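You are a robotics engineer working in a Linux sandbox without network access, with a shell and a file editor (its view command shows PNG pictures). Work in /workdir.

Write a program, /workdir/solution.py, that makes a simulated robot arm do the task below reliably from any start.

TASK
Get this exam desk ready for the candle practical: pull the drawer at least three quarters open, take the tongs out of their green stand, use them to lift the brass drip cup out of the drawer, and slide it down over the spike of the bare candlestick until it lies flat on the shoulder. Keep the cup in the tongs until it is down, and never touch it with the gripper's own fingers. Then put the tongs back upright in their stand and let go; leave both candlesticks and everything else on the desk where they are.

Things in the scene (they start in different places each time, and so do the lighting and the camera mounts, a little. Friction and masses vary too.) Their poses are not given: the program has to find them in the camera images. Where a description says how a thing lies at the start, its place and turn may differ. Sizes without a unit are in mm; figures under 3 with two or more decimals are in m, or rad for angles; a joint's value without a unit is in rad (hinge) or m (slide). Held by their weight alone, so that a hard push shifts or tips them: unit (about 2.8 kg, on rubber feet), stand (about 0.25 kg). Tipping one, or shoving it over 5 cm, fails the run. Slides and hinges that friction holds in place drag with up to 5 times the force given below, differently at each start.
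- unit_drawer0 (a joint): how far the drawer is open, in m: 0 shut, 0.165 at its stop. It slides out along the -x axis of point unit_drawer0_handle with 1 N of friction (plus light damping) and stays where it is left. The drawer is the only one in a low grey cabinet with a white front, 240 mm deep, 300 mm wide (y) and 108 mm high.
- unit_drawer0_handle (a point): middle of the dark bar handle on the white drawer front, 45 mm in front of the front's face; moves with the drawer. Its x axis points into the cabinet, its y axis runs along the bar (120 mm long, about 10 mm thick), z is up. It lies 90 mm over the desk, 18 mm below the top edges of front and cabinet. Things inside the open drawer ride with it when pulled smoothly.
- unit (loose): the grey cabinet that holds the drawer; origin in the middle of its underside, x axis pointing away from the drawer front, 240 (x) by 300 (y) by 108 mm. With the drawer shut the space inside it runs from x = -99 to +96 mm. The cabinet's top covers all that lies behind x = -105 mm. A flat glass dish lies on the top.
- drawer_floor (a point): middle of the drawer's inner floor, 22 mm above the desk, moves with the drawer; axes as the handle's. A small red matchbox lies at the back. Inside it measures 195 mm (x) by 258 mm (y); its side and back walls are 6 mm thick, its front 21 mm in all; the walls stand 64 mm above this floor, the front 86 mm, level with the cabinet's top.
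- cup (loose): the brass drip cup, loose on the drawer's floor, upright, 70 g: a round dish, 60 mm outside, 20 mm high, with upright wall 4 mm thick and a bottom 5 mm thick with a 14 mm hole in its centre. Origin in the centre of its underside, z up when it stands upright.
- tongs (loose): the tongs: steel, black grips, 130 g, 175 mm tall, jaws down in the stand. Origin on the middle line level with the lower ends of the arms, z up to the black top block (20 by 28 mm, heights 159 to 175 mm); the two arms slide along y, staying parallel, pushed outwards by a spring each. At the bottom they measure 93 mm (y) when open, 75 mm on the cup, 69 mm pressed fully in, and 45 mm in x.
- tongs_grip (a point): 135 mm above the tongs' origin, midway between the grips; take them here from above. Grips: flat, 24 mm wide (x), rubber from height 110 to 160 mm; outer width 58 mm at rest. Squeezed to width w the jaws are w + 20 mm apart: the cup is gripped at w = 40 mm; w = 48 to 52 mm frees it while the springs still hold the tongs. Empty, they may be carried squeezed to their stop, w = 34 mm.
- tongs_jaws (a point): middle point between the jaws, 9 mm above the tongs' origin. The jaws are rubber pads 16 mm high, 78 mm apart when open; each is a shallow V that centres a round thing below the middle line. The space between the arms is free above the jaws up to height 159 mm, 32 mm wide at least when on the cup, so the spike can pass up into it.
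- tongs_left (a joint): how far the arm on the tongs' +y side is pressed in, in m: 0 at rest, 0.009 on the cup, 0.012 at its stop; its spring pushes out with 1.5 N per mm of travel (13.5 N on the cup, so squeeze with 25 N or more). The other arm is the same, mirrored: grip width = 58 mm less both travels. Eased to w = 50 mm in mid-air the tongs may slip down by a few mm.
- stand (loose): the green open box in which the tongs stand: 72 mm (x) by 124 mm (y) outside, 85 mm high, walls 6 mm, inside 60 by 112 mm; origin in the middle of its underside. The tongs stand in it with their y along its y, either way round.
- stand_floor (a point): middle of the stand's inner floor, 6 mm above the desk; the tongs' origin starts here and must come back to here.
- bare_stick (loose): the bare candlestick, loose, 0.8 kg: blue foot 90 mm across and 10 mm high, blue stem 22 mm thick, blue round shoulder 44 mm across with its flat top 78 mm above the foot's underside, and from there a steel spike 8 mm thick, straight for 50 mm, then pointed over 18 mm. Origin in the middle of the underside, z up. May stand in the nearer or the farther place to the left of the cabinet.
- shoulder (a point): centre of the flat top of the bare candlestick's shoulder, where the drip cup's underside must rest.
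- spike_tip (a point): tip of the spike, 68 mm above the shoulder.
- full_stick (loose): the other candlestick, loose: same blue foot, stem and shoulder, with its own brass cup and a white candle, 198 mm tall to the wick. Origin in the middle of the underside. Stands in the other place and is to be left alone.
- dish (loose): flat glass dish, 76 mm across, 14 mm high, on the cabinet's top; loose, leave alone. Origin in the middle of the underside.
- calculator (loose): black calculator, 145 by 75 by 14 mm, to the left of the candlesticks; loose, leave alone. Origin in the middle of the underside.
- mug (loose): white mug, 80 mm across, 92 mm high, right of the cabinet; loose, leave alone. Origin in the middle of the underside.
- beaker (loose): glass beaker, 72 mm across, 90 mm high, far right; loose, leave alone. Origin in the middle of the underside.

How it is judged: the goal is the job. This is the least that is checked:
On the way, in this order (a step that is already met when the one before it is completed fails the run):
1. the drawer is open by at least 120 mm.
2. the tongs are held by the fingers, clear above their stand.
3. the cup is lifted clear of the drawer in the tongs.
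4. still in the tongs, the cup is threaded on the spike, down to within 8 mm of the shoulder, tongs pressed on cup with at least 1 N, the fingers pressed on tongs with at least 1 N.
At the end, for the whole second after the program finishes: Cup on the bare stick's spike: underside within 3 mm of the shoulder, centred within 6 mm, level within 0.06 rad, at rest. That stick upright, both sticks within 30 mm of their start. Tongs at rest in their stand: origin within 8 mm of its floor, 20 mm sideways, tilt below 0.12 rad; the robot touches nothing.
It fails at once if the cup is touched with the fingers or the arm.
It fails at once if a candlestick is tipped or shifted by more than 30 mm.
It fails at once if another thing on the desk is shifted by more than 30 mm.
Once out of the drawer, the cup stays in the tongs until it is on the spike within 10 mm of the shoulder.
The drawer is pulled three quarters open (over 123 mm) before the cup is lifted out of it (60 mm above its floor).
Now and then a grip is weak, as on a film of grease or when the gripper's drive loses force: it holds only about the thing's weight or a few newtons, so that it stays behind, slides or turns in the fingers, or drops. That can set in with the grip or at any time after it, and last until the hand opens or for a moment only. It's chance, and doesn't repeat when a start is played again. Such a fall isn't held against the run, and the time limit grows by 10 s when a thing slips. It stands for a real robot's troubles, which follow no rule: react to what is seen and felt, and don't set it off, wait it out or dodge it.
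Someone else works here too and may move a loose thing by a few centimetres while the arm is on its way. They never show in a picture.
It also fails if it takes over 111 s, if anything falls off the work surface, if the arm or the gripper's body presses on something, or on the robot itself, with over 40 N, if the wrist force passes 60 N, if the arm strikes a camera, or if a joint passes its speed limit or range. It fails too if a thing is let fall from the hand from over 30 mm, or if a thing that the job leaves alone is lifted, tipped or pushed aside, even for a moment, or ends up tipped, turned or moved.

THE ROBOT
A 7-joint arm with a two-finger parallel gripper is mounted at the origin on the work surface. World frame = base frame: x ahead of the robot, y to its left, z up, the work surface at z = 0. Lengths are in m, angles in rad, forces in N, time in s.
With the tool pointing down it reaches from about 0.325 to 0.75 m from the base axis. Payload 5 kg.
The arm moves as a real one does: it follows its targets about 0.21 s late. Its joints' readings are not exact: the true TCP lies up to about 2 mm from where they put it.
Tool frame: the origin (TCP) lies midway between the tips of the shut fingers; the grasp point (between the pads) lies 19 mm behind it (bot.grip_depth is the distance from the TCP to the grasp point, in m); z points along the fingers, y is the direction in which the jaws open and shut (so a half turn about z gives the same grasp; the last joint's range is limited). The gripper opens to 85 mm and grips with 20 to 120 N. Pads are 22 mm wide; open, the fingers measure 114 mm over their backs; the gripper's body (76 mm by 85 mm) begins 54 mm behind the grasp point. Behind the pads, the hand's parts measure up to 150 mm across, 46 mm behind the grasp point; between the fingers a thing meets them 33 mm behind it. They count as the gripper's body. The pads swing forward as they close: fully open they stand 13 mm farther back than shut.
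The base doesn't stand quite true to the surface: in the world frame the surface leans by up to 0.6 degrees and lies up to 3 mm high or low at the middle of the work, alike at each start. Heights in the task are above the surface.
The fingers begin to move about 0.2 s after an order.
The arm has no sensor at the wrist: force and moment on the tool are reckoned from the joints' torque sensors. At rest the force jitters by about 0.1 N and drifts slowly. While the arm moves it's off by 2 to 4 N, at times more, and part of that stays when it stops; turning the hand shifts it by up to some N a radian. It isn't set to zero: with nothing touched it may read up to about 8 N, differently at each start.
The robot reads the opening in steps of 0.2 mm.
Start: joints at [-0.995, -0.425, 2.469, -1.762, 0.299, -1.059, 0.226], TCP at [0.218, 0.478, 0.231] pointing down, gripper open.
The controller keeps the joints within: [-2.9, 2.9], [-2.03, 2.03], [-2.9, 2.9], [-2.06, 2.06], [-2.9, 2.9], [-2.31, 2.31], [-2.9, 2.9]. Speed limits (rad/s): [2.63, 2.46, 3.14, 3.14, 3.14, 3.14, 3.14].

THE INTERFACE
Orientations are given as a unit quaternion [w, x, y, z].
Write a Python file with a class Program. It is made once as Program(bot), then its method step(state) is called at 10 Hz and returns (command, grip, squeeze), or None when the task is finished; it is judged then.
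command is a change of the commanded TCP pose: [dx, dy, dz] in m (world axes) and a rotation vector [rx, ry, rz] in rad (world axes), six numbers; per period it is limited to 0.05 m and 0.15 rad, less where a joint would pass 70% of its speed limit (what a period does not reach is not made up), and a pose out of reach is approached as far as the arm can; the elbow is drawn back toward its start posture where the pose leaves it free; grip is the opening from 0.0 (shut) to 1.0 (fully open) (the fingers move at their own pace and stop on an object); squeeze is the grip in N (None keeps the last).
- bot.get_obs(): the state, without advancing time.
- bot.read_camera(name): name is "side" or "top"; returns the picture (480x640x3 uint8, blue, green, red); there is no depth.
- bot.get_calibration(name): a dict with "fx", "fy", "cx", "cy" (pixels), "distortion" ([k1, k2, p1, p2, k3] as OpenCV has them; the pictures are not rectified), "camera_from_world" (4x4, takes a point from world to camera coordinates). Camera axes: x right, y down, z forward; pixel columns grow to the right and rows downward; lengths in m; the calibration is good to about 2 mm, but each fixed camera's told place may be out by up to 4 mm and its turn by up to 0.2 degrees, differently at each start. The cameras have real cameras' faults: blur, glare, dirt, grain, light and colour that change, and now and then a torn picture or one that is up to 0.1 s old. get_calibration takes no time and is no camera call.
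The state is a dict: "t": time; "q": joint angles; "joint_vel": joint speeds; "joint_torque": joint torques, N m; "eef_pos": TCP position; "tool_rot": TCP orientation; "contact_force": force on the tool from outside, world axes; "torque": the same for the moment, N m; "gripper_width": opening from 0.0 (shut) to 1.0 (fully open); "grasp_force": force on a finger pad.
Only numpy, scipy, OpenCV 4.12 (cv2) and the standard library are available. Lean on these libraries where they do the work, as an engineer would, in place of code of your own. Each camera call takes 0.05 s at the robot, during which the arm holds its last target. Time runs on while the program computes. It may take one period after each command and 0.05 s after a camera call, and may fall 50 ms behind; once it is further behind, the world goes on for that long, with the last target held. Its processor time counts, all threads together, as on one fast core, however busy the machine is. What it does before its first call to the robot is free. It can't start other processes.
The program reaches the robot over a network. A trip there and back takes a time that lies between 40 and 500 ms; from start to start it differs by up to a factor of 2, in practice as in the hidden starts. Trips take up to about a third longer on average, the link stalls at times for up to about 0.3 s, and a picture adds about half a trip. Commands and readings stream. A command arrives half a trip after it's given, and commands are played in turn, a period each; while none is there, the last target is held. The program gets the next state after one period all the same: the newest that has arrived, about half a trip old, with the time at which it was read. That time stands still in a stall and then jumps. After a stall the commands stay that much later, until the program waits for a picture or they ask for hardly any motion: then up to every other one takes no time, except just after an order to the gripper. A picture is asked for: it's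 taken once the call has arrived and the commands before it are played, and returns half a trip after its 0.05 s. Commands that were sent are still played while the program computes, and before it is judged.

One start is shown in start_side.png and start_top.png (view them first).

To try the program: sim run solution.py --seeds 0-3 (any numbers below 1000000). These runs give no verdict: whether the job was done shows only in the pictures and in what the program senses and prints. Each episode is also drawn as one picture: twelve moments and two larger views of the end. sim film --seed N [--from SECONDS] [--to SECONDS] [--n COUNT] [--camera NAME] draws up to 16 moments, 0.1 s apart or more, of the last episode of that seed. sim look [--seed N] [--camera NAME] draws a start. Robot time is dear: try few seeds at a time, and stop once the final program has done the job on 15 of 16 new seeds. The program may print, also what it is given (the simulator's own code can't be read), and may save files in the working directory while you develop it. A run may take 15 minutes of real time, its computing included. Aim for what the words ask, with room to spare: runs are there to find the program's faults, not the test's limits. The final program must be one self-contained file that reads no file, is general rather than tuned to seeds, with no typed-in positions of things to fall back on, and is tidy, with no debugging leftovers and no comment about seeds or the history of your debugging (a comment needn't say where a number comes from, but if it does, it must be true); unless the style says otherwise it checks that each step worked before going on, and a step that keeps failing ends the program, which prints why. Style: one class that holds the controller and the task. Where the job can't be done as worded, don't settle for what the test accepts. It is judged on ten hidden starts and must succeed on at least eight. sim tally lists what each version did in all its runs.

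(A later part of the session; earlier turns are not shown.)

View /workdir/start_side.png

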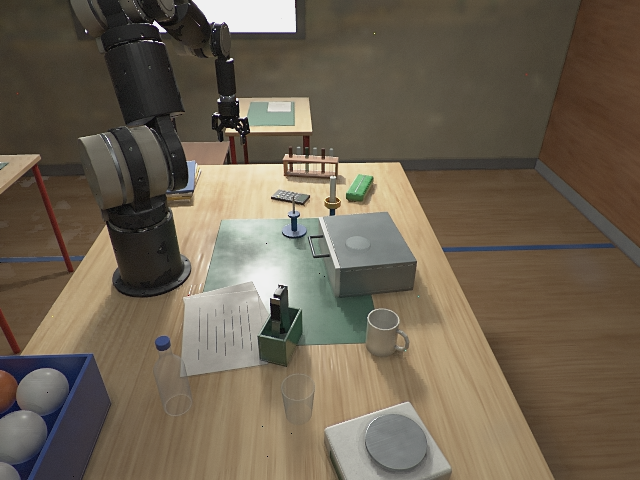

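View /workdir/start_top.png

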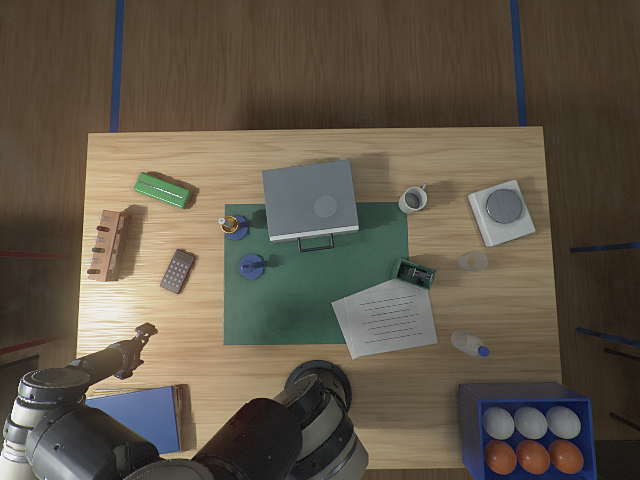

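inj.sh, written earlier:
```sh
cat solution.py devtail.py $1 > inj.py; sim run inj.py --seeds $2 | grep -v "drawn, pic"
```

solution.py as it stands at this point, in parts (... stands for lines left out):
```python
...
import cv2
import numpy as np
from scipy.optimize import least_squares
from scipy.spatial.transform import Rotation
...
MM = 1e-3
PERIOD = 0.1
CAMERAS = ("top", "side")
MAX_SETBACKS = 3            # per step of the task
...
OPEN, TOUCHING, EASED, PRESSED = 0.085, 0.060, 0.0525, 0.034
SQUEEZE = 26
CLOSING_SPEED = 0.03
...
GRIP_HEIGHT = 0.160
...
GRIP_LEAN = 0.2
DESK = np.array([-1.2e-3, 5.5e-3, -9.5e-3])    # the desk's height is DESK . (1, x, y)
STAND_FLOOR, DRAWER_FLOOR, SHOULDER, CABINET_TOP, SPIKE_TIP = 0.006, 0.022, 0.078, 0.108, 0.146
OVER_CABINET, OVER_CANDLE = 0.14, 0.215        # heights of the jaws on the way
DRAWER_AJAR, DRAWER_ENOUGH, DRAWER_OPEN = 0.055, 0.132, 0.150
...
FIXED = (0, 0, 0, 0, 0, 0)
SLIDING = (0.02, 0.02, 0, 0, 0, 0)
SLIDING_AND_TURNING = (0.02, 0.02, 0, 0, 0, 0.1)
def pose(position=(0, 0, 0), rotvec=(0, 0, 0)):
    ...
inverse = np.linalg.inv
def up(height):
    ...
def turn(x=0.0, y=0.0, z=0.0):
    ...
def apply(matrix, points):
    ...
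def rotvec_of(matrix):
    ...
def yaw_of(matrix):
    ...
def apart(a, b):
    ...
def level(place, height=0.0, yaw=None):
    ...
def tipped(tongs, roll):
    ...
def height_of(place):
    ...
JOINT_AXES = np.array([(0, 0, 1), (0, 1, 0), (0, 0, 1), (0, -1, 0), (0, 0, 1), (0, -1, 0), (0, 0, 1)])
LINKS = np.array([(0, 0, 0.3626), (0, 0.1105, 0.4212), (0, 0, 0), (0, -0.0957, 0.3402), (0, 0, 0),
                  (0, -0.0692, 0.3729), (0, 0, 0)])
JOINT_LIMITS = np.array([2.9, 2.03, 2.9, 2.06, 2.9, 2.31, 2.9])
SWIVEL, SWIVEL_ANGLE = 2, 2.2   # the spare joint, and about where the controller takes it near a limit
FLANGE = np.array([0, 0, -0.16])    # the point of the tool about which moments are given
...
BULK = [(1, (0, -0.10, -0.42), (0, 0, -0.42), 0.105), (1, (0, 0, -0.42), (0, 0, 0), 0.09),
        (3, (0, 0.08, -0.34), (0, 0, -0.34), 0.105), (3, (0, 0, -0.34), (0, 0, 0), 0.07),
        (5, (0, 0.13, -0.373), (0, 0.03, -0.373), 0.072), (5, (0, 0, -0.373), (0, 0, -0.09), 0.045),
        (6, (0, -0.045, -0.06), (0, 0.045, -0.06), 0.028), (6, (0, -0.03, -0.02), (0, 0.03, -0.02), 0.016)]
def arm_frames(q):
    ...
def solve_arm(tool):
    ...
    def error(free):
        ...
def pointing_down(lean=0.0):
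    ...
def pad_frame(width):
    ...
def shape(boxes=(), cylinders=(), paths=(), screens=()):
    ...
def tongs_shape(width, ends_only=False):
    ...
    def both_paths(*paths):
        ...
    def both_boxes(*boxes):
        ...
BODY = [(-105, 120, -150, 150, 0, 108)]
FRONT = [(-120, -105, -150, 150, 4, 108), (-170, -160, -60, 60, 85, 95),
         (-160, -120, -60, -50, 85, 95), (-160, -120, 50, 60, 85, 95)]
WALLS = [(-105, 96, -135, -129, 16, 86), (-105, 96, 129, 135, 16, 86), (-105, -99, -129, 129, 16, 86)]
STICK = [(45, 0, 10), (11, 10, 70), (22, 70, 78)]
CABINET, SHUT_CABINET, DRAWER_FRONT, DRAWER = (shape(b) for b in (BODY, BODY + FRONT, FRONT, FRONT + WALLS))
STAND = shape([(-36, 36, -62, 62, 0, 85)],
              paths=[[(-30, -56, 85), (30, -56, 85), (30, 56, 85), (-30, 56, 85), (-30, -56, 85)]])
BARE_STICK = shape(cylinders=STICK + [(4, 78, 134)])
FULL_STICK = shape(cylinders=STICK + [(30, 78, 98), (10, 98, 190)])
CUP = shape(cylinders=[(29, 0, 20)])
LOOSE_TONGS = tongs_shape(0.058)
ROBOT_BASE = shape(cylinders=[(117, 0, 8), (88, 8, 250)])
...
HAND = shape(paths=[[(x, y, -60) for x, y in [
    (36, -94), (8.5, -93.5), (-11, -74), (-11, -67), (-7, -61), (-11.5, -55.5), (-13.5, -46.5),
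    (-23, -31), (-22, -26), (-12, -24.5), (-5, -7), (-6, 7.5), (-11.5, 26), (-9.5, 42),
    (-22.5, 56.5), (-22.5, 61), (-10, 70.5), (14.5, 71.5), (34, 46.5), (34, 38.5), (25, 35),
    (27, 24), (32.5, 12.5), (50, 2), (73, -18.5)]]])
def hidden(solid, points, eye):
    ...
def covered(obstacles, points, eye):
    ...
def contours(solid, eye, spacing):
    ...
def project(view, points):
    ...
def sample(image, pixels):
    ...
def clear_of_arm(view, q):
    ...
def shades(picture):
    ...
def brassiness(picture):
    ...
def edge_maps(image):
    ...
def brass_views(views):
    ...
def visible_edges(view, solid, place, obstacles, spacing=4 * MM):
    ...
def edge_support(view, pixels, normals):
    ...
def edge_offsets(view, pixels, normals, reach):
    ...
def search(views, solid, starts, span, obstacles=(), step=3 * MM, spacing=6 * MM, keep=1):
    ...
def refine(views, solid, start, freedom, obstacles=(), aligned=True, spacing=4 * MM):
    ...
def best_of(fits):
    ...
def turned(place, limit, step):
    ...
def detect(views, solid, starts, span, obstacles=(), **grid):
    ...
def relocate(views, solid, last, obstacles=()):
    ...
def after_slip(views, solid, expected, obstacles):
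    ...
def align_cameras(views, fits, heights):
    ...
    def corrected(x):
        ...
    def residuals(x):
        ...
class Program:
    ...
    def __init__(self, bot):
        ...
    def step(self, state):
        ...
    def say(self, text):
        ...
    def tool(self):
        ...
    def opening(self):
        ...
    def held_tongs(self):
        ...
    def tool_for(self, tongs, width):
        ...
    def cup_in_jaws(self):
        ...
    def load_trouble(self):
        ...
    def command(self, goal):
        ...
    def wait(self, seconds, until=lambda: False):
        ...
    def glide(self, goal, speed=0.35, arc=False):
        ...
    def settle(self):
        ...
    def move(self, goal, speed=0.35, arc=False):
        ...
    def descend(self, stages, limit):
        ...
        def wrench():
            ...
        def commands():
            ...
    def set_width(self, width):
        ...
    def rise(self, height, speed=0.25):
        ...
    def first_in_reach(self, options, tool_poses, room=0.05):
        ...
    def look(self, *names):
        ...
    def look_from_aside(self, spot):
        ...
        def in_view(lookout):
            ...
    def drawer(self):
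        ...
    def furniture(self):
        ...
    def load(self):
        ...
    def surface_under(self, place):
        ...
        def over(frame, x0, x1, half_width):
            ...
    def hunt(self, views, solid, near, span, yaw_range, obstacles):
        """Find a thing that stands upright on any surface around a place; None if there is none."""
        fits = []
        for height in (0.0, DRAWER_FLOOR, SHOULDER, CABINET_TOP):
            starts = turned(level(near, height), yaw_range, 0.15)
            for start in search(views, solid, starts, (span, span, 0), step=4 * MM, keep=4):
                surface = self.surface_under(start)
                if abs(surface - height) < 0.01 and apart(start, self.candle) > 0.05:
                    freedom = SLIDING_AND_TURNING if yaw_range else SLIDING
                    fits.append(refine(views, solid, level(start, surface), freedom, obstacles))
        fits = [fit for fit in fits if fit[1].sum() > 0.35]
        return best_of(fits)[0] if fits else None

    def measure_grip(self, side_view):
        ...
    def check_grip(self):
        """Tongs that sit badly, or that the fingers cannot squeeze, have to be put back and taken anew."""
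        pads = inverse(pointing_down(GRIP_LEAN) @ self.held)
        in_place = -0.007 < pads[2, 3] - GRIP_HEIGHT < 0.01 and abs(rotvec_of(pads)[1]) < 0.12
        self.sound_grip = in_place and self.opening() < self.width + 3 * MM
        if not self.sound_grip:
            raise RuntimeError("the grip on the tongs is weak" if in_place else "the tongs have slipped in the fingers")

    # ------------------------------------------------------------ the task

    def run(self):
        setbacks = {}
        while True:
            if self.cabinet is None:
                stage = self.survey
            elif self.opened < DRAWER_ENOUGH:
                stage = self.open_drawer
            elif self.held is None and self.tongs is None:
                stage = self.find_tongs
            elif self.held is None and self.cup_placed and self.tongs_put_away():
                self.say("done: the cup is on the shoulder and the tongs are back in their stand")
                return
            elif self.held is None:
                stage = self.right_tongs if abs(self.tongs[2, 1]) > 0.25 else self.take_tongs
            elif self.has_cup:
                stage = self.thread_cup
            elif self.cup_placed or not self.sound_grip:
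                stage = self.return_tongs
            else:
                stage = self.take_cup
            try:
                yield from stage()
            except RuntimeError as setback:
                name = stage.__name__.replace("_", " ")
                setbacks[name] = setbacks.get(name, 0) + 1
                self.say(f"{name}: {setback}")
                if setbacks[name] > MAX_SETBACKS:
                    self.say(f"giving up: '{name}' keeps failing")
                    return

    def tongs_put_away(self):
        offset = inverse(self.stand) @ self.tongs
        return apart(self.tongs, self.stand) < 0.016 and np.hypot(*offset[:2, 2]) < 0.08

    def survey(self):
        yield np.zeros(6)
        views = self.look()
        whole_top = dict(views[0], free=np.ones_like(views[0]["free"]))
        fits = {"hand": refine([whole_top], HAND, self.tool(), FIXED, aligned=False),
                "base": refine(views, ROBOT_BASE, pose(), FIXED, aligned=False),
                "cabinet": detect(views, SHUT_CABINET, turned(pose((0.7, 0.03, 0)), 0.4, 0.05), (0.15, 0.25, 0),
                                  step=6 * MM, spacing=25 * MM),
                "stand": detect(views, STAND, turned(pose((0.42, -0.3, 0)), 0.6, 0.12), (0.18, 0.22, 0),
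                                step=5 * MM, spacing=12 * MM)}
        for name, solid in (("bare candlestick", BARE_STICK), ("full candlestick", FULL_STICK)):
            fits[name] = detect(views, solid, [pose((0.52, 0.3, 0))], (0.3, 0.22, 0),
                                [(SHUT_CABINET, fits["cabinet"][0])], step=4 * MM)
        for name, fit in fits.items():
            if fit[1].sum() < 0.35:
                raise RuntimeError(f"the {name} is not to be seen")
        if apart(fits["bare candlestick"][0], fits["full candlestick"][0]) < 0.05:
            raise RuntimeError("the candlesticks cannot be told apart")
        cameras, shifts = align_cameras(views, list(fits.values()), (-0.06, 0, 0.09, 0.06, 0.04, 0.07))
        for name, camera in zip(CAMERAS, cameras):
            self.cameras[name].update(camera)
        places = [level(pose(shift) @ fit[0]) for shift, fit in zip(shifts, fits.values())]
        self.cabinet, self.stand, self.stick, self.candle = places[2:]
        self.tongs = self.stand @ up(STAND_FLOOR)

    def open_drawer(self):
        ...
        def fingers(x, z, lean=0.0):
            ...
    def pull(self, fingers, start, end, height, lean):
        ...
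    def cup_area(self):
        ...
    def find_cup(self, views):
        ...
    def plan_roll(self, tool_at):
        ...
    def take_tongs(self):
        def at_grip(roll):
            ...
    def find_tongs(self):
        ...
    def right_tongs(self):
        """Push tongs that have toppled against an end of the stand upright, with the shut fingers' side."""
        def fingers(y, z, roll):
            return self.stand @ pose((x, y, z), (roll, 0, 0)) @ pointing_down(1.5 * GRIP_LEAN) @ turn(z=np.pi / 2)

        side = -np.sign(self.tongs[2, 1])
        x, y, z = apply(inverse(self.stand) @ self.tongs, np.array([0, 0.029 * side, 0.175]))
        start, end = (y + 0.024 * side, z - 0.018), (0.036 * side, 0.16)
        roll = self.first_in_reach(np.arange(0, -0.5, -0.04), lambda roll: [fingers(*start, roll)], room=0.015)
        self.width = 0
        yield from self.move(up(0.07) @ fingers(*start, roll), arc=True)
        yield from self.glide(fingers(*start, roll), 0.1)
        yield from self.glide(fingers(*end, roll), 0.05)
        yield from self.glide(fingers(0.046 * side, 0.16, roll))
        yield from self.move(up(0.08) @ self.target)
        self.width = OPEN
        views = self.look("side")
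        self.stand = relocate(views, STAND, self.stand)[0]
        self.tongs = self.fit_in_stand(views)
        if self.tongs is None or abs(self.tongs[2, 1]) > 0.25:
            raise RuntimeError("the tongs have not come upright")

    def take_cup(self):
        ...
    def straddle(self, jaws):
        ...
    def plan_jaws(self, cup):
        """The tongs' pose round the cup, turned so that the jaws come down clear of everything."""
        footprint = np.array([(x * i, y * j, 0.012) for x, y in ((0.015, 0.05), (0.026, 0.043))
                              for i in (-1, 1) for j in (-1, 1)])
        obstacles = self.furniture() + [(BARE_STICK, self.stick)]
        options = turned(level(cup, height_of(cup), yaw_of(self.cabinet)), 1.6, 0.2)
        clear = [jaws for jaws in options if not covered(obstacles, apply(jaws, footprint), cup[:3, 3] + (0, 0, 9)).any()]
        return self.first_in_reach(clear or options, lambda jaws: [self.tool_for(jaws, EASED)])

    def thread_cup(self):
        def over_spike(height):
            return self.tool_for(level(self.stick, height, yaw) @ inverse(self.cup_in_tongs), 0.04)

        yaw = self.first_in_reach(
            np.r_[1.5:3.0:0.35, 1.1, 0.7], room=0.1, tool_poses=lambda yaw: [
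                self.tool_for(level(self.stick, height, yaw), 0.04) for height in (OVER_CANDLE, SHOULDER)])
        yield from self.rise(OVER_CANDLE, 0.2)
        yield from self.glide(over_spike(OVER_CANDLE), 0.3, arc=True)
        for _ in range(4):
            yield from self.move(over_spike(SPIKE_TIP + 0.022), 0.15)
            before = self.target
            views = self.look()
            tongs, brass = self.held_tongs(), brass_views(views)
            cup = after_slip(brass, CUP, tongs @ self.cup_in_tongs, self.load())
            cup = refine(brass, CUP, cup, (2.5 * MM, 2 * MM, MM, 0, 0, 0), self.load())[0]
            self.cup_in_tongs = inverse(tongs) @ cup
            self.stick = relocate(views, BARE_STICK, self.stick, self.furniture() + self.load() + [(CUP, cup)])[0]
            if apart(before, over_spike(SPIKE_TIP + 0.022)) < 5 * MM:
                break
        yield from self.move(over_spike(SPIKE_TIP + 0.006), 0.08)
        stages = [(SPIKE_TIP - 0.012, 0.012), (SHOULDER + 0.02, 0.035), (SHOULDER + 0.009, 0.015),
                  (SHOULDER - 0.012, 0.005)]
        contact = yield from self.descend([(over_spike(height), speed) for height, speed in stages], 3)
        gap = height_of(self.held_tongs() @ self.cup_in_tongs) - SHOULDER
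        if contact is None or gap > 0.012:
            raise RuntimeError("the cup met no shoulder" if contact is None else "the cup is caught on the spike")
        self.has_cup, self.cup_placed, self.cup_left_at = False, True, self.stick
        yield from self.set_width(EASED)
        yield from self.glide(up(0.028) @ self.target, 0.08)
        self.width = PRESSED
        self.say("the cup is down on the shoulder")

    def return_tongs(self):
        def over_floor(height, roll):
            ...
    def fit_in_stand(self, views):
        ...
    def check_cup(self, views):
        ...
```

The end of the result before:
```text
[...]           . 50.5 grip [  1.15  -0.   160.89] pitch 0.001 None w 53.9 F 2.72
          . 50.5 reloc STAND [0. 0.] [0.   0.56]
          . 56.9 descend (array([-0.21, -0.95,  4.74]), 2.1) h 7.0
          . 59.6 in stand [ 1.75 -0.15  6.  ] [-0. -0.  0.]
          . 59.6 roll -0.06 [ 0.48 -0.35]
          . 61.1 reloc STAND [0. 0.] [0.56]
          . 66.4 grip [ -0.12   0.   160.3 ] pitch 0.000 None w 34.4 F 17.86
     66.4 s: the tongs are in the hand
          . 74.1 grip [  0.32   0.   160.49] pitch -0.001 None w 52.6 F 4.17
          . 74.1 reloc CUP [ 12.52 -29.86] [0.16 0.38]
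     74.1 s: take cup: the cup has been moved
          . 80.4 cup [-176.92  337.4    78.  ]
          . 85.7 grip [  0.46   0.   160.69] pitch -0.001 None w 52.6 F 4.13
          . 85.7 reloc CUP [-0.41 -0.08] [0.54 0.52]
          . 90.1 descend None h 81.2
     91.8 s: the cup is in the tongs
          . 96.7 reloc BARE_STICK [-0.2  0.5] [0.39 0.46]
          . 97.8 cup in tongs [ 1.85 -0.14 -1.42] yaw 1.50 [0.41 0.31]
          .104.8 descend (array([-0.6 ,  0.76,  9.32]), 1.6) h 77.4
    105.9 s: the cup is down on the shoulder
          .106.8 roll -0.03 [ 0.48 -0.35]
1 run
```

```bash
cd /workdir && python3 - <<'E'
s=open('solution.py').read()
def r(a,b):
    global s
    assert s.count(a)==1,a
    s=s.replace(a,b)
r("""                if abs(surface - height) < 0.01 and apart(start, self.candle) > 0.05:
""","""                beside_sticks = min(apart(start, self.stick), apart(start, self.candle)) > 0.06
                if abs(surface - height) < 0.01 and (beside_sticks or surface == SHOULDER):
""")
a=s[s.index("    def thread_cup(self):"):s.index("        gap = height_of(self.held_tongs() @ self.cup_in_tongs)")]
r(a,'''    def cup_over_stick(self, height, yaw):
        return self.tool_for(level(self.stick, height, yaw) @ inverse(self.cup_in_tongs), 0.04)

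    def aim_at_spike(self):
        """Bring the cup's hole over the spike, with both seen in the same pictures; returns the tongs' yaw."""
        yaw = self.first_in_reach(
            np.r_[1.5:3.0:0.35, 1.1, 0.7], room=0.1, tool_poses=lambda yaw: [
                self.tool_for(level(self.stick, height, yaw), 0.04) for height in (OVER_CANDLE, SHOULDER)])
        yield from self.rise(OVER_CANDLE, 0.2)
        yield from self.glide(self.cup_over_stick(OVER_CANDLE, yaw), 0.3, arc=True)
        for _ in range(4):
            yield from self.move(self.cup_over_stick(SPIKE_TIP + 0.022, yaw), 0.15)
            views = self.look()
            tongs, brass = self.held_tongs(), brass_views(views)
            cup = after_slip(brass, CUP, tongs @ self.cup_in_tongs, self.load())
            cup = refine(brass, CUP, cup, (2.5 * MM, 2 * MM, MM, 0, 0, 0), self.load())[0]
            self.cup_in_tongs = inverse(tongs) @ cup
            self.stick = relocate(views, BARE_STICK, self.stick, self.furniture() + self.load() + [(CUP, cup)])[0]
            if apart(self.target, self.cup_over_stick(SPIKE_TIP + 0.022, yaw)) < 5 * MM:
                break
        yield from self.move(self.cup_over_stick(SPIKE_TIP + 0.006, yaw), 0.08)
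        return yaw

    def thread_cup(self):
        """Slide the cup down the spike; one that has fallen onto it is only lifted a little and seated."""
        on_spike, self.cup = self.cup is not None and self.surface_under(self.cup) == SHOULDER, None
        if on_spike:
            yield from self.move(up(0.005) @ self.target)
            stages = [(up(-0.015) @ self.target, 0.005)]
        else:
            yaw = yield from self.aim_at_spike()
            stages = [(self.cup_over_stick(height, yaw), speed) for height, speed in (
                (SPIKE_TIP - 0.012, 0.012), (SHOULDER + 0.02, 0.035), (SHOULDER + 0.009, 0.015),
                (SHOULDER - 0.012, 0.005))]
        contact = yield from self.descend(stages, 3)
''')
open('solution.py','w').write(s)
E
sh inj.sh injC2.py 16
```

```text
seed 16: ran (101.12 s, 1.82 s of it while the program computed)
  peaks (forces smoothed over 0.04 s; joint_speed as a share of its limit): {'wrist_N': 19.31, 'joint_speed': 0.37}
  printed:
    runs/417.pkl
          .  7.7 reloc SHUT_CABINET [-0.01  0.78] [0.57 0.58]
          . 18.8 reloc CABINET [ 0.5  -0.21] [0.57 0.57]
     18.8 s: the drawer is 149 mm open
          . 18.8 cup [-36.32 -69.11  22.  ]
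          . 18.8 roll -0.06 [ 0.48 -0.35]
          . 21.5 reloc STAND [0. 0.] [0.58]
          . 26.9 grip [  0.86   0.   159.97] pitch 0.001 None w 34.4 F 17.89
     26.9 s: the tongs are in the hand
          . 29.6 grip [  1.59   0.   160.08] pitch 0.002 None w 52.6 F 4.29
          . 29.6 reloc CUP [0. 0.] [0.   0.35]
          . 34.2 descend None h 25.2
     35.9 s: the cup is in the tongs
          . 40.5 INJECT weak drive
          . 41.6 reloc BARE_STICK [0.02 0.89] [0.46 0.39]
     41.8 s: thread cup: the cup slipped out of the tongs
          . 47.5 cup [-177.8   339.64   78.  ]
     47.5 s: take cup: the grip on the tongs is weak
          . 47.5 roll -0.03 [ 0.48 -0.35]
          . 50.2 grip [  1.03   0.   161.02] pitch 0.000 None w 53.9 F 2.72
          . 50.2 reloc STAND [0. 0.] [0.   0.57]
          . 56.6 descend (array([-0.08, -0.17,  4.81]), 2.1) h 6.9
          . 59.3 in stand [ 1.39 -0.    6.  ] [-0.  0. -0.]
          . 59.3 roll -0.06 [ 0.48 -0.35]
          . 60.8 reloc STAND [0. 0.] [0.56]
          . 66.2 grip [  0.19  -0.   160.21] pitch 0.002 None w 34.4 F 17.78
     66.2 s: the tongs are in the hand
          . 73.6 grip [  0.64  -0.   160.42] pitch 0.003 None w 52.6 F 4.25
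          . 73.6 reloc CUP [0.21 0.46] [0.54 0.5 ]
          . 78.0 descend None h 81.2
     79.7 s: the cup is in the tongs
          . 80.5 cup in tongs [ 0.    0.   -1.04] yaw -0.04 [0.41 0.31]
          . 82.9 descend (array([-0.16,  0.43, 10.8 ]), 1.1) h 77.8
     84.0 s: the cup is down on the shoulder
          . 84.9 roll -0.03 [ 0.48 -0.35]
          . 91.5 grip [  0.39  -0.   161.58] pitch 0.003 None w 34.2 F 17.02
          . 91.5 reloc STAND [0. 0.] [0.   0.57]
          . 96.9 descend (array([-0.26, -0.79,  6.63]), 2.0) h 7.5
          . 99.7 in stand [ 1.46 -0.14  6.  ] [-0.  0.  0.]
     99.7 s: done: the cup is on the shoulder and the tongs are back in their stand
1 run
```

```bash
cd /workdir && cat > injD.py <<'E'

_Dev = Program
class Program(_Dev):
    n = 0
    def pull(s, f, a, b, h, l):
        s.n += 1
        yield from super().pull(f, a, b if s.n != 2 else b + .05, h, l)
    def thread_cup(s):
        s.held = s.held @ up(GRIP_HEIGHT + .012) @ turn(y=.06) @ up(-GRIP_HEIGHT)
        yield from super().thread_cup()
E
sh inj.sh injD.py 17
```

```text
seed 17: ran (74.21 s, 1.68 s of it while the program computed)
  peaks (forces smoothed over 0.04 s; joint_speed as a share of its limit): {'wrist_N': 21.13, 'joint_speed': 0.35}
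  printed:
    runs/12604.pkl
          .  7.6 reloc SHUT_CABINET [0.07 0.58] [0.7  0.49]
          . 17.5 reloc CABINET [-0.18 -0.47] [0.58 0.45]
     17.5 s: open drawer: the drawer is only 98 mm open
          . 21.3 reloc CABINET [0.07 0.22] [0.66 0.46]
          . 27.8 reloc CABINET [-0.  -0.2] [0.58 0.45]
     27.8 s: the drawer is 148 mm open
          . 27.8 cup [-53.87 -17.7   22.  ]
          . 27.8 roll -0.09 [ 0.34 -0.38]
          . 30.1 reloc STAND [0. 0.] [0.42]
          . 35.2 grip [ -0.57  -0.   160.42] pitch 0.005 None w 34.4 F 17.30
     35.2 s: the tongs are in the hand
          . 37.9 grip [  0.51   0.   160.74] pitch 0.004 None w 52.6 F 4.07
          . 37.9 reloc CUP [0. 0.] [0.   0.42]
          . 42.5 descend None h 25.6
     44.2 s: the cup is in the tongs
          . 49.4 reloc BARE_STICK [-0.07 -0.09] [0.37 0.47]
          . 51.0 cup in tongs [ 13.43  -1.91 -11.94] yaw 1.50 [0.54 0.28]
          . 57.1 descend (array([-0.91, -0.62, 10.42]), 0.8) h 80.5
     58.2 s: the cup is down on the shoulder
          . 59.0 roll -0.06 [ 0.34 -0.38]
          . 64.9 grip [ -0.53   0.15 161.28] pitch 0.002 None w 34.2 F 16.96
          . 64.9 reloc STAND [-0.   -0.11] [0.5  0.51]
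          . 70.3 descend (array([-0.35, -1.14,  7.18]), 1.7) h 9.3
          . 72.8 in stand [0.6  1.02 6.  ] [-0.  0. -0.]
     72.8 s: done: the cup is on the shoulder and the tongs are back in their stand
1 run
```

```bash
cd /workdir && python3 - <<'E'
s=open('solution.py').read()
def r(a,b):
    global s
    assert s.count(a)==1,a
    s=s.replace(a,b)
r('''    def survey(self):
''','''    def survey(self):
        """Search the stretch of the desk where each thing may stand, and align the cameras."""
''')
r("""        clear = [jaws for jaws in options if not covered(obstacles, apply(jaws, footprint), cup[:3, 3] + (0, 0, 9)).any()]
""","""        overhead = cup[:3, 3] + (0, 0, 9)
        clear = [jaws for jaws in options if not covered(obstacles, apply(jaws, footprint), overhead).any()]
""")
r("""            raise RuntimeError("the grip on the tongs is weak" if in_place else "the tongs have slipped in the fingers")
""","""            raise RuntimeError("the grip is weak" if in_place else "the tongs have slipped in the fingers")
""")
r("""self.right_tongs if abs(self.tongs[2, 1]) > 0.25 else""","self.right_tongs if self.tongs_toppled() else")
r("self.tongs is None or abs(self.tongs[2, 1]) > 0.25","self.tongs is None or self.tongs_toppled()")
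r('''    def tongs_put_away(self):
''','''    def tongs_toppled(self):
        return abs(self.tongs[2, 1]) > 0.25

    def tongs_put_away(self):
''')
r('''    def run(self):
''','''    def run(self):
        """Do whichever step the state of the desk calls for, until the job is done or a step keeps failing."""
''')
open('solution.py','w').write(s)
import re,collections
for i,l in enumerate(s.split('\n')):
    if len(l)>120: print('long',i+1,len(l))
c=collections.Counter(re.findall(r'[A-Za-z_]\w*',s))
for n in re.findall(r'def (\w+)',s)+re.findall(r'\b[A-Z][A-Z_]{2,}\b',s)+re.findall(r'self\.(\w+)',s):
    if c[n]<2: print('once',n)
E
python3 -m pyflakes solution.py 2>&1 | head; sed -n '/# -* the task/,$p' solution.py
```

```text
once __init__
once INTER_LINEAR
once INTER_CUBIC
    # ------------------------------------------------------------ the task

    def run(self):
        """Do whichever step the state of the desk calls for, until the job is done or a step keeps failing."""
        setbacks = {}
        while True:
            if self.cabinet is None:
                stage = self.survey
            elif self.opened < DRAWER_ENOUGH:
                stage = self.open_drawer
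            elif self.held is None and self.tongs is None:
                stage = self.find_tongs
            elif self.held is None and self.cup_placed and self.tongs_put_away():
                self.say("done: the cup is on the shoulder and the tongs are back in their stand")
                return
            elif self.held is None:
                stage = self.right_tongs if self.tongs_toppled() else self.take_tongs
            elif self.has_cup:
                stage = self.thread_cup
            elif self.cup_placed or not self.sound_grip:
                stage = self.return_tongs
            else:
                stage = self.take_cup
            try:
                yield from stage()
            except RuntimeError as setback:
                name = stage.__name__.replace("_", " ")
                setbacks[name] = setbacks.get(name, 0) + 1
                self.say(f"{name}: {setback}")
                if setbacks[name] > MAX_SETBACKS:
                    self.say(f"giving up: '{name}' keeps failing")
                    return

    def tongs_toppled(self):
        return abs(self.tongs[2, 1]) > 0.25

    def tongs_put_away(self):
        offset = inverse(self.stand) @ self.tongs
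        return apart(self.tongs, self.stand) < 0.016 and np.hypot(*offset[:2, 2]) < 0.08

    def survey(self):
        """Search the stretch of the desk where each thing may stand, and align the cameras."""
        yield np.zeros(6)
        views = self.look()
        whole_top = dict(views[0], free=np.ones_like(views[0]["free"]))
        fits = {"hand": refine([whole_top], HAND, self.tool(), FIXED, aligned=False),
                "base": refine(views, ROBOT_BASE, pose(), FIXED, aligned=False),
                "cabinet": detect(views, SHUT_CABINET, turned(pose((0.7, 0.03, 0)), 0.4, 0.05), (0.15, 0.25, 0),
                                  step=6 * MM, spacing=25 * MM),
                "stand": detect(views, STAND, turned(pose((0.42, -0.3, 0)), 0.6, 0.12), (0.18, 0.22, 0),
                                step=5 * MM, spacing=12 * MM)}
        for name, solid in (("bare candlestick", BARE_STICK), ("full candlestick", FULL_STICK)):
            fits[name] = detect(views, solid, [pose((0.52, 0.3, 0))], (0.3, 0.22, 0),
                                [(SHUT_CABINET, fits["cabinet"][0])], step=4 * MM)
        for name, fit in fits.items():
            if fit[1].sum() < 0.35:
                raise RuntimeError(f"the {name} is not to be seen")
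        if apart(fits["bare candlestick"][0], fits["full candlestick"][0]) < 0.05:
            raise RuntimeError("the candlesticks cannot be told apart")
        cameras, shifts = align_cameras(views, list(fits.values()), (-0.06, 0, 0.09, 0.06, 0.04, 0.07))
        for name, camera in zip(CAMERAS, cameras):
            self.cameras[name].update(camera)
        places = [level(pose(shift) @ fit[0]) for shift, fit in zip(shifts, fits.values())]
        self.cabinet, self.stand, self.stick, self.candle = places[2:]
        self.tongs = self.stand @ up(STAND_FLOOR)

    def open_drawer(self):
        """Hook the shut fingers behind the handle, and once the drawer is ajar, behind its front.

        The handle of the open drawer would be too near the base for the arm.
        """
        def fingers(x, z, lean=0.0):
            return self.cabinet @ pose((x, 0, z)) @ pointing_down(lean)

        self.width = 0
        yield from self.rise(0.26)
        yield from self.glide(fingers(-0.14, 0.25), 0.45, arc=True)
        for _ in range(3):
            yield from self.move(fingers(-0.14, 0.128))
            before = self.cabinet
            self.cabinet = relocate(self.look(), CABINET if self.opened else SHUT_CABINET, before)[0]
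            if apart(before, self.cabinet) < 3 * MM:
                break
            yield from self.rise(0.15)
        if self.opened < DRAWER_AJAR - 0.01:
            yield from self.glide(fingers(-0.14 - self.opened, 0.128))
            yield from self.pull(fingers, -0.14 - self.opened, -0.149 - DRAWER_AJAR, 0.077, 0.1)
        ajar = max(self.opened, DRAWER_AJAR)
        yield from self.glide(fingers(-0.087 - ajar, 0.128))
        yield from self.pull(fingers, -0.087 - ajar, -0.095 - DRAWER_OPEN, 0.094, 0.27)
        self.width = OPEN
        yield from self.rise(0.22)
        views = yield from self.look_from_aside(self.cabinet @ pose((-0.04 - DRAWER_OPEN, 0, DRAWER_FLOOR)))
        self.cabinet = relocate(views, CABINET, self.cabinet)[0]
        front = search(views, DRAWER_FRONT, [self.cabinet @ pose((-0.083, 0, 0))], (0.083, 0, 0), step=2 * MM)[0]
        front = refine(views, DRAWER_FRONT, front, (0.02, 0, 0, 0, 0, 0))[0]
        self.opened = max(-(inverse(self.cabinet) @ front)[0, 3], 0.0)
        if self.opened < DRAWER_ENOUGH:
            raise RuntimeError(f"the drawer is only {self.opened / MM:.0f} mm open")
        self.say(f"the drawer is {self.opened / MM:.0f} mm open")
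        self.find_cup(views)

    def pull(self, fingers, start, end, height, lean):
        """Dip the fingers to a height, draw them from start to end, and lift them off."""
        yield from self.glide(fingers(start, height), 0.08)
        yield from self.glide(fingers(end, height, lean), 0.09)
        yield from self.glide(fingers(end + 0.006, height, lean))
        yield from self.glide(fingers(end + 0.006, 0.128, lean))

    def cup_area(self):
        if self.cup_left_at is None:
            return self.drawer() @ pose((-0.03, 0, DRAWER_FLOOR))
        return level(self.cup_left_at)

    def find_cup(self, views):
        span = 0.11 if self.cup_left_at is None else 0.2
        self.cup = self.hunt(brass_views(views), CUP, self.cup_area(), span, 0, self.furniture() + self.load())

    def plan_roll(self, tool_at):
        """Far to the right the first joint runs out of range unless the hand leans sideways."""
        return self.first_in_reach(np.arange(0, -0.28, -0.03), lambda roll: [tool_at(roll)], room=0.015)

    def take_tongs(self):
        def at_grip(roll):
            return self.tongs @ up(GRIP_HEIGHT) @ turn(x=roll) @ pointing_down(GRIP_LEAN) @ inverse(pad_frame(EASED))

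        self.width = OPEN
        for _ in range(3):
            roll = self.plan_roll(at_grip)
            yield from self.move(at_grip(roll) @ up(-0.06), arc=True)
            if self.surface_under(self.tongs) != STAND_FLOOR:
                break
            before, self.stand = self.stand, relocate(self.look("side"), STAND, self.stand)[0]
            self.tongs = self.stand @ inverse(before) @ self.tongs
            if apart(before, self.stand) < 3 * MM:
                break
        yield from self.glide(at_grip(roll), 0.1)
        self.width = TOUCHING - 0.035 * roll
        yield from self.move(at_grip(roll))
        yield from self.set_width(EASED - 0.025 * roll)
        self.held = inverse(up(GRIP_HEIGHT) @ pointing_down(GRIP_LEAN))
        yield from self.glide(up(0.006) @ self.target)
        # Pressed to their stop the tongs swing into line with the pads, so that waits until they are out.
        self.width = 0.042 - 0.035 * roll
        yield from self.glide(pose((0, -0.03 * roll, OVER_CABINET - 0.006)) @ self.target, 0.15)
        self.width = PRESSED
        yield from self.settle()
        yield from self.set_width(PRESSED)
        yield from self.move(self.target)
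        self.measure_grip(*self.look("side"))
        self.check_grip()
        self.say("the tongs are in the hand")

    def find_tongs(self):
        """Look for tongs that have left the fingers."""
        yield from self.settle()
        yield from self.set_width(OPEN)
        yield from self.rise(0.33)
        views = yield from self.look_from_aside(level(self.tongs_left_at, 0.1))
        self.stand = relocate(views, STAND, self.stand)[0]
        if apart(self.tongs_left_at, self.stand) < 0.07:
            self.tongs = self.fit_in_stand(views)
        if self.tongs is None:
            obstacles = self.furniture() + [(STAND, self.stand)]
            self.tongs = self.hunt(views, LOOSE_TONGS, self.tongs_left_at, 0.09, 0.45, obstacles)
        if self.tongs is None:
            raise RuntimeError("the tongs are nowhere to be seen standing")

    def right_tongs(self):
        """Push tongs that have toppled against an end of the stand upright, with the shut fingers' side."""
        def fingers(y, z, roll):
            return self.stand @ pose((x, y, z), (roll, 0, 0)) @ pointing_down(1.5 * GRIP_LEAN) @ turn(z=np.pi / 2)

        side = -np.sign(self.tongs[2, 1])
        x, y, z = apply(inverse(self.stand) @ self.tongs, np.array([0, 0.029 * side, 0.175]))
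        start, end = (y + 0.024 * side, z - 0.018), (0.036 * side, 0.16)
        roll = self.first_in_reach(np.arange(0, -0.5, -0.04), lambda roll: [fingers(*start, roll)], room=0.015)
        self.width = 0
        yield from self.move(up(0.07) @ fingers(*start, roll), arc=True)
        yield from self.glide(fingers(*start, roll), 0.1)
        yield from self.glide(fingers(*end, roll), 0.05)
        yield from self.glide(fingers(0.046 * side, 0.16, roll))
        yield from self.move(up(0.08) @ self.target)
        self.width = OPEN
        views = self.look("side")
        self.stand = relocate(views, STAND, self.stand)[0]
        self.tongs = self.fit_in_stand(views)
        if self.tongs is None or self.tongs_toppled():
            raise RuntimeError("the tongs have not come upright")

    def take_cup(self):
        self.width = PRESSED
        yield from self.rise(OVER_CABINET)
        if self.cup is None:
            self.find_cup((yield from self.look_from_aside(self.cup_area())))
            if self.cup is None:
                raise RuntimeError("the cup is nowhere to be seen")
            self.check_grip()
        jaws = self.plan_jaws(self.cup)
        hover = max(OVER_CABINET, height_of(jaws) + 0.09)
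        if self.surface_under(jaws) != DRAWER_FLOOR or self.target[1, 3] > 0.2:
            yield from self.rise(OVER_CANDLE)
            yield from self.glide(self.tool_for(level(jaws, OVER_CANDLE), PRESSED), arc=True)
        yield from self.glide(self.tool_for(level(jaws, hover), EASED), arc=True)
        self.width = EASED
        yield from self.move(self.target)
        yield from self.set_width(EASED)

        views = self.look()
        self.measure_grip(views[1])
        self.check_grip()
        obstacles = self.furniture() + self.load()
        expected = sum(len(visible_edges(view, CUP, self.cup, obstacles)[0]) for view in views)
        cup, support = relocate(brass_views(views), CUP, self.cup, obstacles)
        if apart(cup, self.cup) > 5 * MM or (expected > 40 and support.max() < 0.15):
            self.cup = None
            raise RuntimeError("the cup has been moved")

        jaws = yield from self.straddle(level(self.cup, height_of(self.cup), yaw_of(jaws)))
        yield from self.set_width(PRESSED)
        if not self.cup_in_jaws():
            self.cup, self.sound_grip = None, self.opening() < 0.04
            yield from self.set_width(EASED)
            yield from self.glide(up(0.03) @ self.target)
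            raise RuntimeError("the jaws have not closed on the cup")
        self.has_cup = True
        self.cup_in_tongs = up(-(inverse(jaws) @ self.held_tongs())[2, 3])
        self.say("the cup is in the tongs")

    def straddle(self, jaws):
        """Lower the eased jaws round the cup, to just above what it stands on; returns their place."""
        for _ in range(3):
            yield from self.move(self.tool_for(jaws @ up(0.026), EASED), 0.15)
            contact = yield from self.descend([(self.tool_for(jaws @ up(0.013), EASED), 0.008),
                                               (self.tool_for(jaws @ up(0.003), EASED), 0.012)], 3.5)
            if contact is None:
                return jaws
            push, overrun = contact
            height = (inverse(jaws) @ self.held_tongs())[2, 3]
            on_rim = height > 0.011
            # The contact has pushed the tongs up between the pads, and tells where they are now.
            self.held = self.held @ up(0.02 * on_rim - height + overrun)
            self.check_grip()
            if not on_rim:
                yield from self.move(self.tool_for(jaws @ up(0.003), EASED))
                return jaws
            self.say("a jaw came down on the cup's rim; shifting")
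            lever = apply(self.tool(), FLANGE) - self.held_tongs()[:3, 3]
            side = np.sign((push[3:] + np.cross(lever, push[:3])) @ jaws[:3, 0])
            yield from self.glide(self.tool_for(jaws @ up(0.028), EASED))
            jaws = jaws @ pose((0, 0.004 * side, 0))
        self.cup = None
        raise RuntimeError("the jaws do not get round the cup")

    def plan_jaws(self, cup):
        """The tongs' pose round the cup, turned so that the jaws come down clear of everything."""
        footprint = np.array([(x * i, y * j, 0.012) for x, y in ((0.015, 0.05), (0.026, 0.043))
                              for i in (-1, 1) for j in (-1, 1)])
        obstacles = self.furniture() + [(BARE_STICK, self.stick)]
        options = turned(level(cup, height_of(cup), yaw_of(self.cabinet)), 1.6, 0.2)
        overhead = cup[:3, 3] + (0, 0, 9)
        clear = [jaws for jaws in options if not covered(obstacles, apply(jaws, footprint), overhead).any()]
        return self.first_in_reach(clear or options, lambda jaws: [self.tool_for(jaws, EASED)])

    def cup_over_stick(self, height, yaw):
        return self.tool_for(level(self.stick, height, yaw) @ inverse(self.cup_in_tongs), 0.04)

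    def aim_at_spike(self):
        """Bring the cup's hole over the spike, with both seen in the same pictures; returns the tongs' yaw."""
        yaw = self.first_in_reach(
            np.r_[1.5:3.0:0.35, 1.1, 0.7], room=0.1, tool_poses=lambda yaw: [
                self.tool_for(level(self.stick, height, yaw), 0.04) for height in (OVER_CANDLE, SHOULDER)])
        yield from self.rise(OVER_CANDLE, 0.2)
        yield from self.glide(self.cup_over_stick(OVER_CANDLE, yaw), 0.3, arc=True)
        for _ in range(4):
            yield from self.move(self.cup_over_stick(SPIKE_TIP + 0.022, yaw), 0.15)
            views = self.look()
            tongs, brass = self.held_tongs(), brass_views(views)
            cup = after_slip(brass, CUP, tongs @ self.cup_in_tongs, self.load())
            cup = refine(brass, CUP, cup, (2.5 * MM, 2 * MM, MM, 0, 0, 0), self.load())[0]
            self.cup_in_tongs = inverse(tongs) @ cup
            self.stick = relocate(views, BARE_STICK, self.stick, self.furniture() + self.load() + [(CUP, cup)])[0]
            if apart(self.target, self.cup_over_stick(SPIKE_TIP + 0.022, yaw)) < 5 * MM:
                break
        yield from self.move(self.cup_over_stick(SPIKE_TIP + 0.006, yaw), 0.08)
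        return yaw

    def thread_cup(self):
        """Slide the cup down the spike; one that has fallen onto it is only lifted a little and seated."""
        on_spike, self.cup = self.cup is not None and self.surface_under(self.cup) == SHOULDER, None
        if on_spike:
            yield from self.move(up(0.005) @ self.target)
            stages = [(up(-0.015) @ self.target, 0.005)]
        else:
            yaw = yield from self.aim_at_spike()
            stages = [(self.cup_over_stick(height, yaw), speed) for height, speed in (
                (SPIKE_TIP - 0.012, 0.012), (SHOULDER + 0.02, 0.035), (SHOULDER + 0.009, 0.015),
                (SHOULDER - 0.012, 0.005))]
        contact = yield from self.descend(stages, 3)
        gap = height_of(self.held_tongs() @ self.cup_in_tongs) - SHOULDER
        if contact is None or gap > 0.012:
            raise RuntimeError("the cup met no shoulder" if contact is None else "the cup is caught on the spike")
        self.has_cup, self.cup_placed, self.cup_left_at = False, True, self.stick
        yield from self.set_width(EASED)
        yield from self.glide(up(0.028) @ self.target, 0.08)
        self.width = PRESSED
        self.say("the cup is down on the shoulder")

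    def return_tongs(self):
        def over_floor(height, roll):
            return self.tool_for(tipped(self.stand @ up(STAND_FLOOR), roll) @ up(height), self.width)

        self.width = PRESSED
        yield from self.rise(OVER_CANDLE if self.target[1, 3] > 0.15 else OVER_CABINET)
        for _ in range(3):
            roll = self.plan_roll(lambda roll: over_floor(0, roll))
            if self.target[1, 3] > 0.15:
                yield from self.glide(over_floor(0.19, roll), 0.45, arc=True)
            yield from self.move(over_floor(OVER_CABINET, roll), arc=True)
            views = self.look()
            self.measure_grip(views[1])
            before, self.stand = self.stand, relocate(views, STAND, self.stand, self.load())[0]
            if apart(before, self.stand) < 3 * MM:
                break
        if self.cup_placed:
            self.check_cup(views)
        yield from self.glide(over_floor(0.09, roll), 0.15)
        yield from self.glide(over_floor(0.014, roll), 0.1)
        self.width = EASED
        yield from self.move(over_floor(0.009, roll))
        yield from self.set_width(EASED)
        yield from self.descend([(over_floor(-0.008, roll), 0.008)], 3)
        upright = pose((over_floor(0, 0) - over_floor(0, roll))[:3, 3]) @ self.target
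        self.held, self.tongs, self.tongs_left_at = None, None, self.stand
        self.width = TOUCHING - 0.035 * roll
        yield from self.glide(upright, 0.06)
        yield from self.set_width(OPEN)
        yield from self.move(self.target @ up(-0.07))
        self.tongs = self.fit_in_stand(self.look("side"))
        if self.tongs is None or not self.tongs_put_away():
            raise RuntimeError("the tongs do not stand upright in the stand")

    def fit_in_stand(self, views):
        """The pose of the tongs in their stand, upright or leaning on its wall; None if they are not in it."""
        home, obstacles = self.stand @ up(STAND_FLOOR), [(STAND, self.stand)]
        leaning = [tipped(home, roll) @ turn(y=pitch) for roll in (0, -0.5, 0.5, -0.6, 0.6, -0.7, 0.7)
                   for pitch in (0, -0.1, 0.1, -0.2, 0.2, -0.3, 0.3)]
        found = search(views, LOOSE_TONGS, leaning, (0.009, 0.024, 0), obstacles)
        stayed, moved = (refine(views, LOOSE_TONGS, start, (3 * MM, 3 * MM, 0, 0.01, 0.01, 0), obstacles)
                         for start in [home] + found)
        place, support, _ = moved if moved[1].sum() > stayed[1].sum() + 0.08 else stayed
        return place if support.max() > 0.2 else None

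    def check_cup(self, views):
        """Make sure that the cup has stayed on the shoulder."""
        seat = self.stick @ up(SHOULDER)
        obstacles = self.furniture() + self.load()
        expected = sum(len(visible_edges(view, CUP, seat, obstacles)[0]) for view in views)
        if expected > 60 and refine(brass_views(views), CUP, seat, SLIDING, obstacles)[1].max() < 0.12:
            self.cup_placed, self.cup = False, None
            raise RuntimeError("the cup is not on the candlestick")
```

```bash
cd /workdir && python3 - <<'E'
s=open('solution.py').read()
def r(a,b):
    global s
    assert s.count(a)==1,a
    s=s.replace(a,b)
r('''    def take_tongs(self):
''','''    def take_tongs(self):
        """Grip the tongs from above, lift them clear of the stand, and see how they sit in the fingers."""
''')
r('''    def take_cup(self):
''','''    def take_cup(self):
        """Take a last look at the cup from above it, lower the jaws round it, and squeeze."""
''')
r('''    def return_tongs(self):
''','''    def return_tongs(self):
        """Set the tongs down on the stand's floor by feel, let go, and see that they stand."""
''')
r('''        on_spike, self.cup = self.cup is not None and self.surface_under(self.cup) == SHOULDER, None
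''','''        on_spike = self.cup is not None and self.surface_under(self.cup) == SHOULDER
        self.cup = None
''')
open('solution.py','w').write(s)
E
sim run solution.py --seeds 100-103
```

```text
seed 100: ran (63.4 s, 1.12 s of it while the program computed)
  peaks (forces smoothed over 0.04 s; joint_speed as a share of its limit): {'wrist_N': 14.77, 'joint_speed': 0.38}
  printed:
     17.2 s: the drawer is 149 mm open
     24.8 s: the tongs are in the hand
     34.4 s: the cup is in the tongs
     49.1 s: the cup is down on the shoulder
     61.9 s: done: the cup is on the shoulder and the tongs are back in their stand
seed 101: ran (65.52 s, 1.52 s of it while the program computed)
  peaks (forces smoothed over 0.04 s; joint_speed as a share of its limit): {'wrist_N': 10.65, 'joint_speed': 0.39}
  printed:
     18.0 s: the drawer is 150 mm open
     25.5 s: the tongs are in the hand
     35.3 s: the cup is in the tongs
     50.7 s: the cup is down on the shoulder
     64.1 s: done: the cup is on the shoulder and the tongs are back in their stand
seed 102: ran (60.78 s, 1.3 s of it while the program computed)
  peaks (forces smoothed over 0.04 s; joint_speed as a share of its limit): {'wrist_N': 13.75, 'joint_speed': 0.37}
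  printed:
     16.8 s: the drawer is 149 mm open
     23.9 s: the tongs are in the hand
     32.8 s: the cup is in the tongs
     47.0 s: the cup is down on the shoulder
     59.4 s: done: the cup is on the shoulder and the tongs are back in their stand
seed 103: ran (97.58 s, 1.47 s of it while the program computed)
  peaks (forces smoothed over 0.04 s; joint_speed as a share of its limit): {'wrist_N': 12.96, 'joint_speed': 0.35}
  printed:
     20.4 s: the drawer is 149 mm open
     31.0 s: the tongs are in the hand
     41.3 s: the cup is in the tongs
     57.7 s: thread cup: the cup met no shoulder
     70.6 s: thread cup: the cup met no shoulder
     83.3 s: thread cup: the cup met no shoulder
     96.1 s: thread cup: the cup met no shoulder
     96.1 s: giving up: 'thread cup' keeps failing
seed 100 drawn, picture: /workdir/pics/film_49_100.png
seed 101 drawn, picture: /workdir/pics/film_49_101.png
seed 102 drawn, picture: /workdir/pics/film_49_102.png
seed 103 drawn, picture: /workdir/pics/film_49_103.png
4 run
```

View /workdir/pics/film_49_103.png

```bash
cd /workdir && sim film --seed 103 --from 40 --to 58 --n 16 --camera side
```

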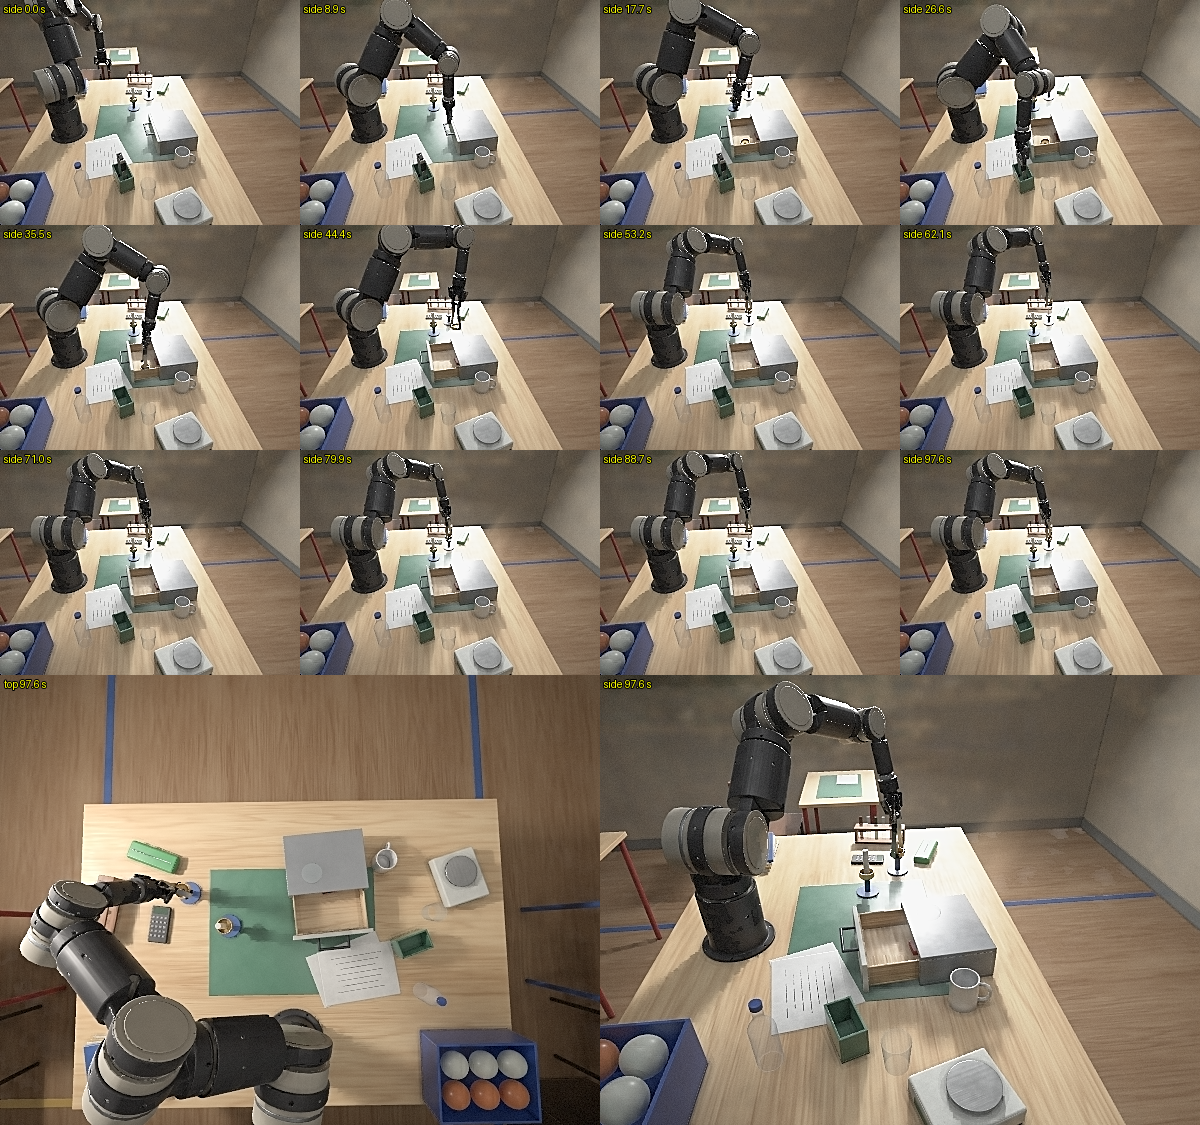

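```text
picture: /workdir/pics/part_3_103.png
```

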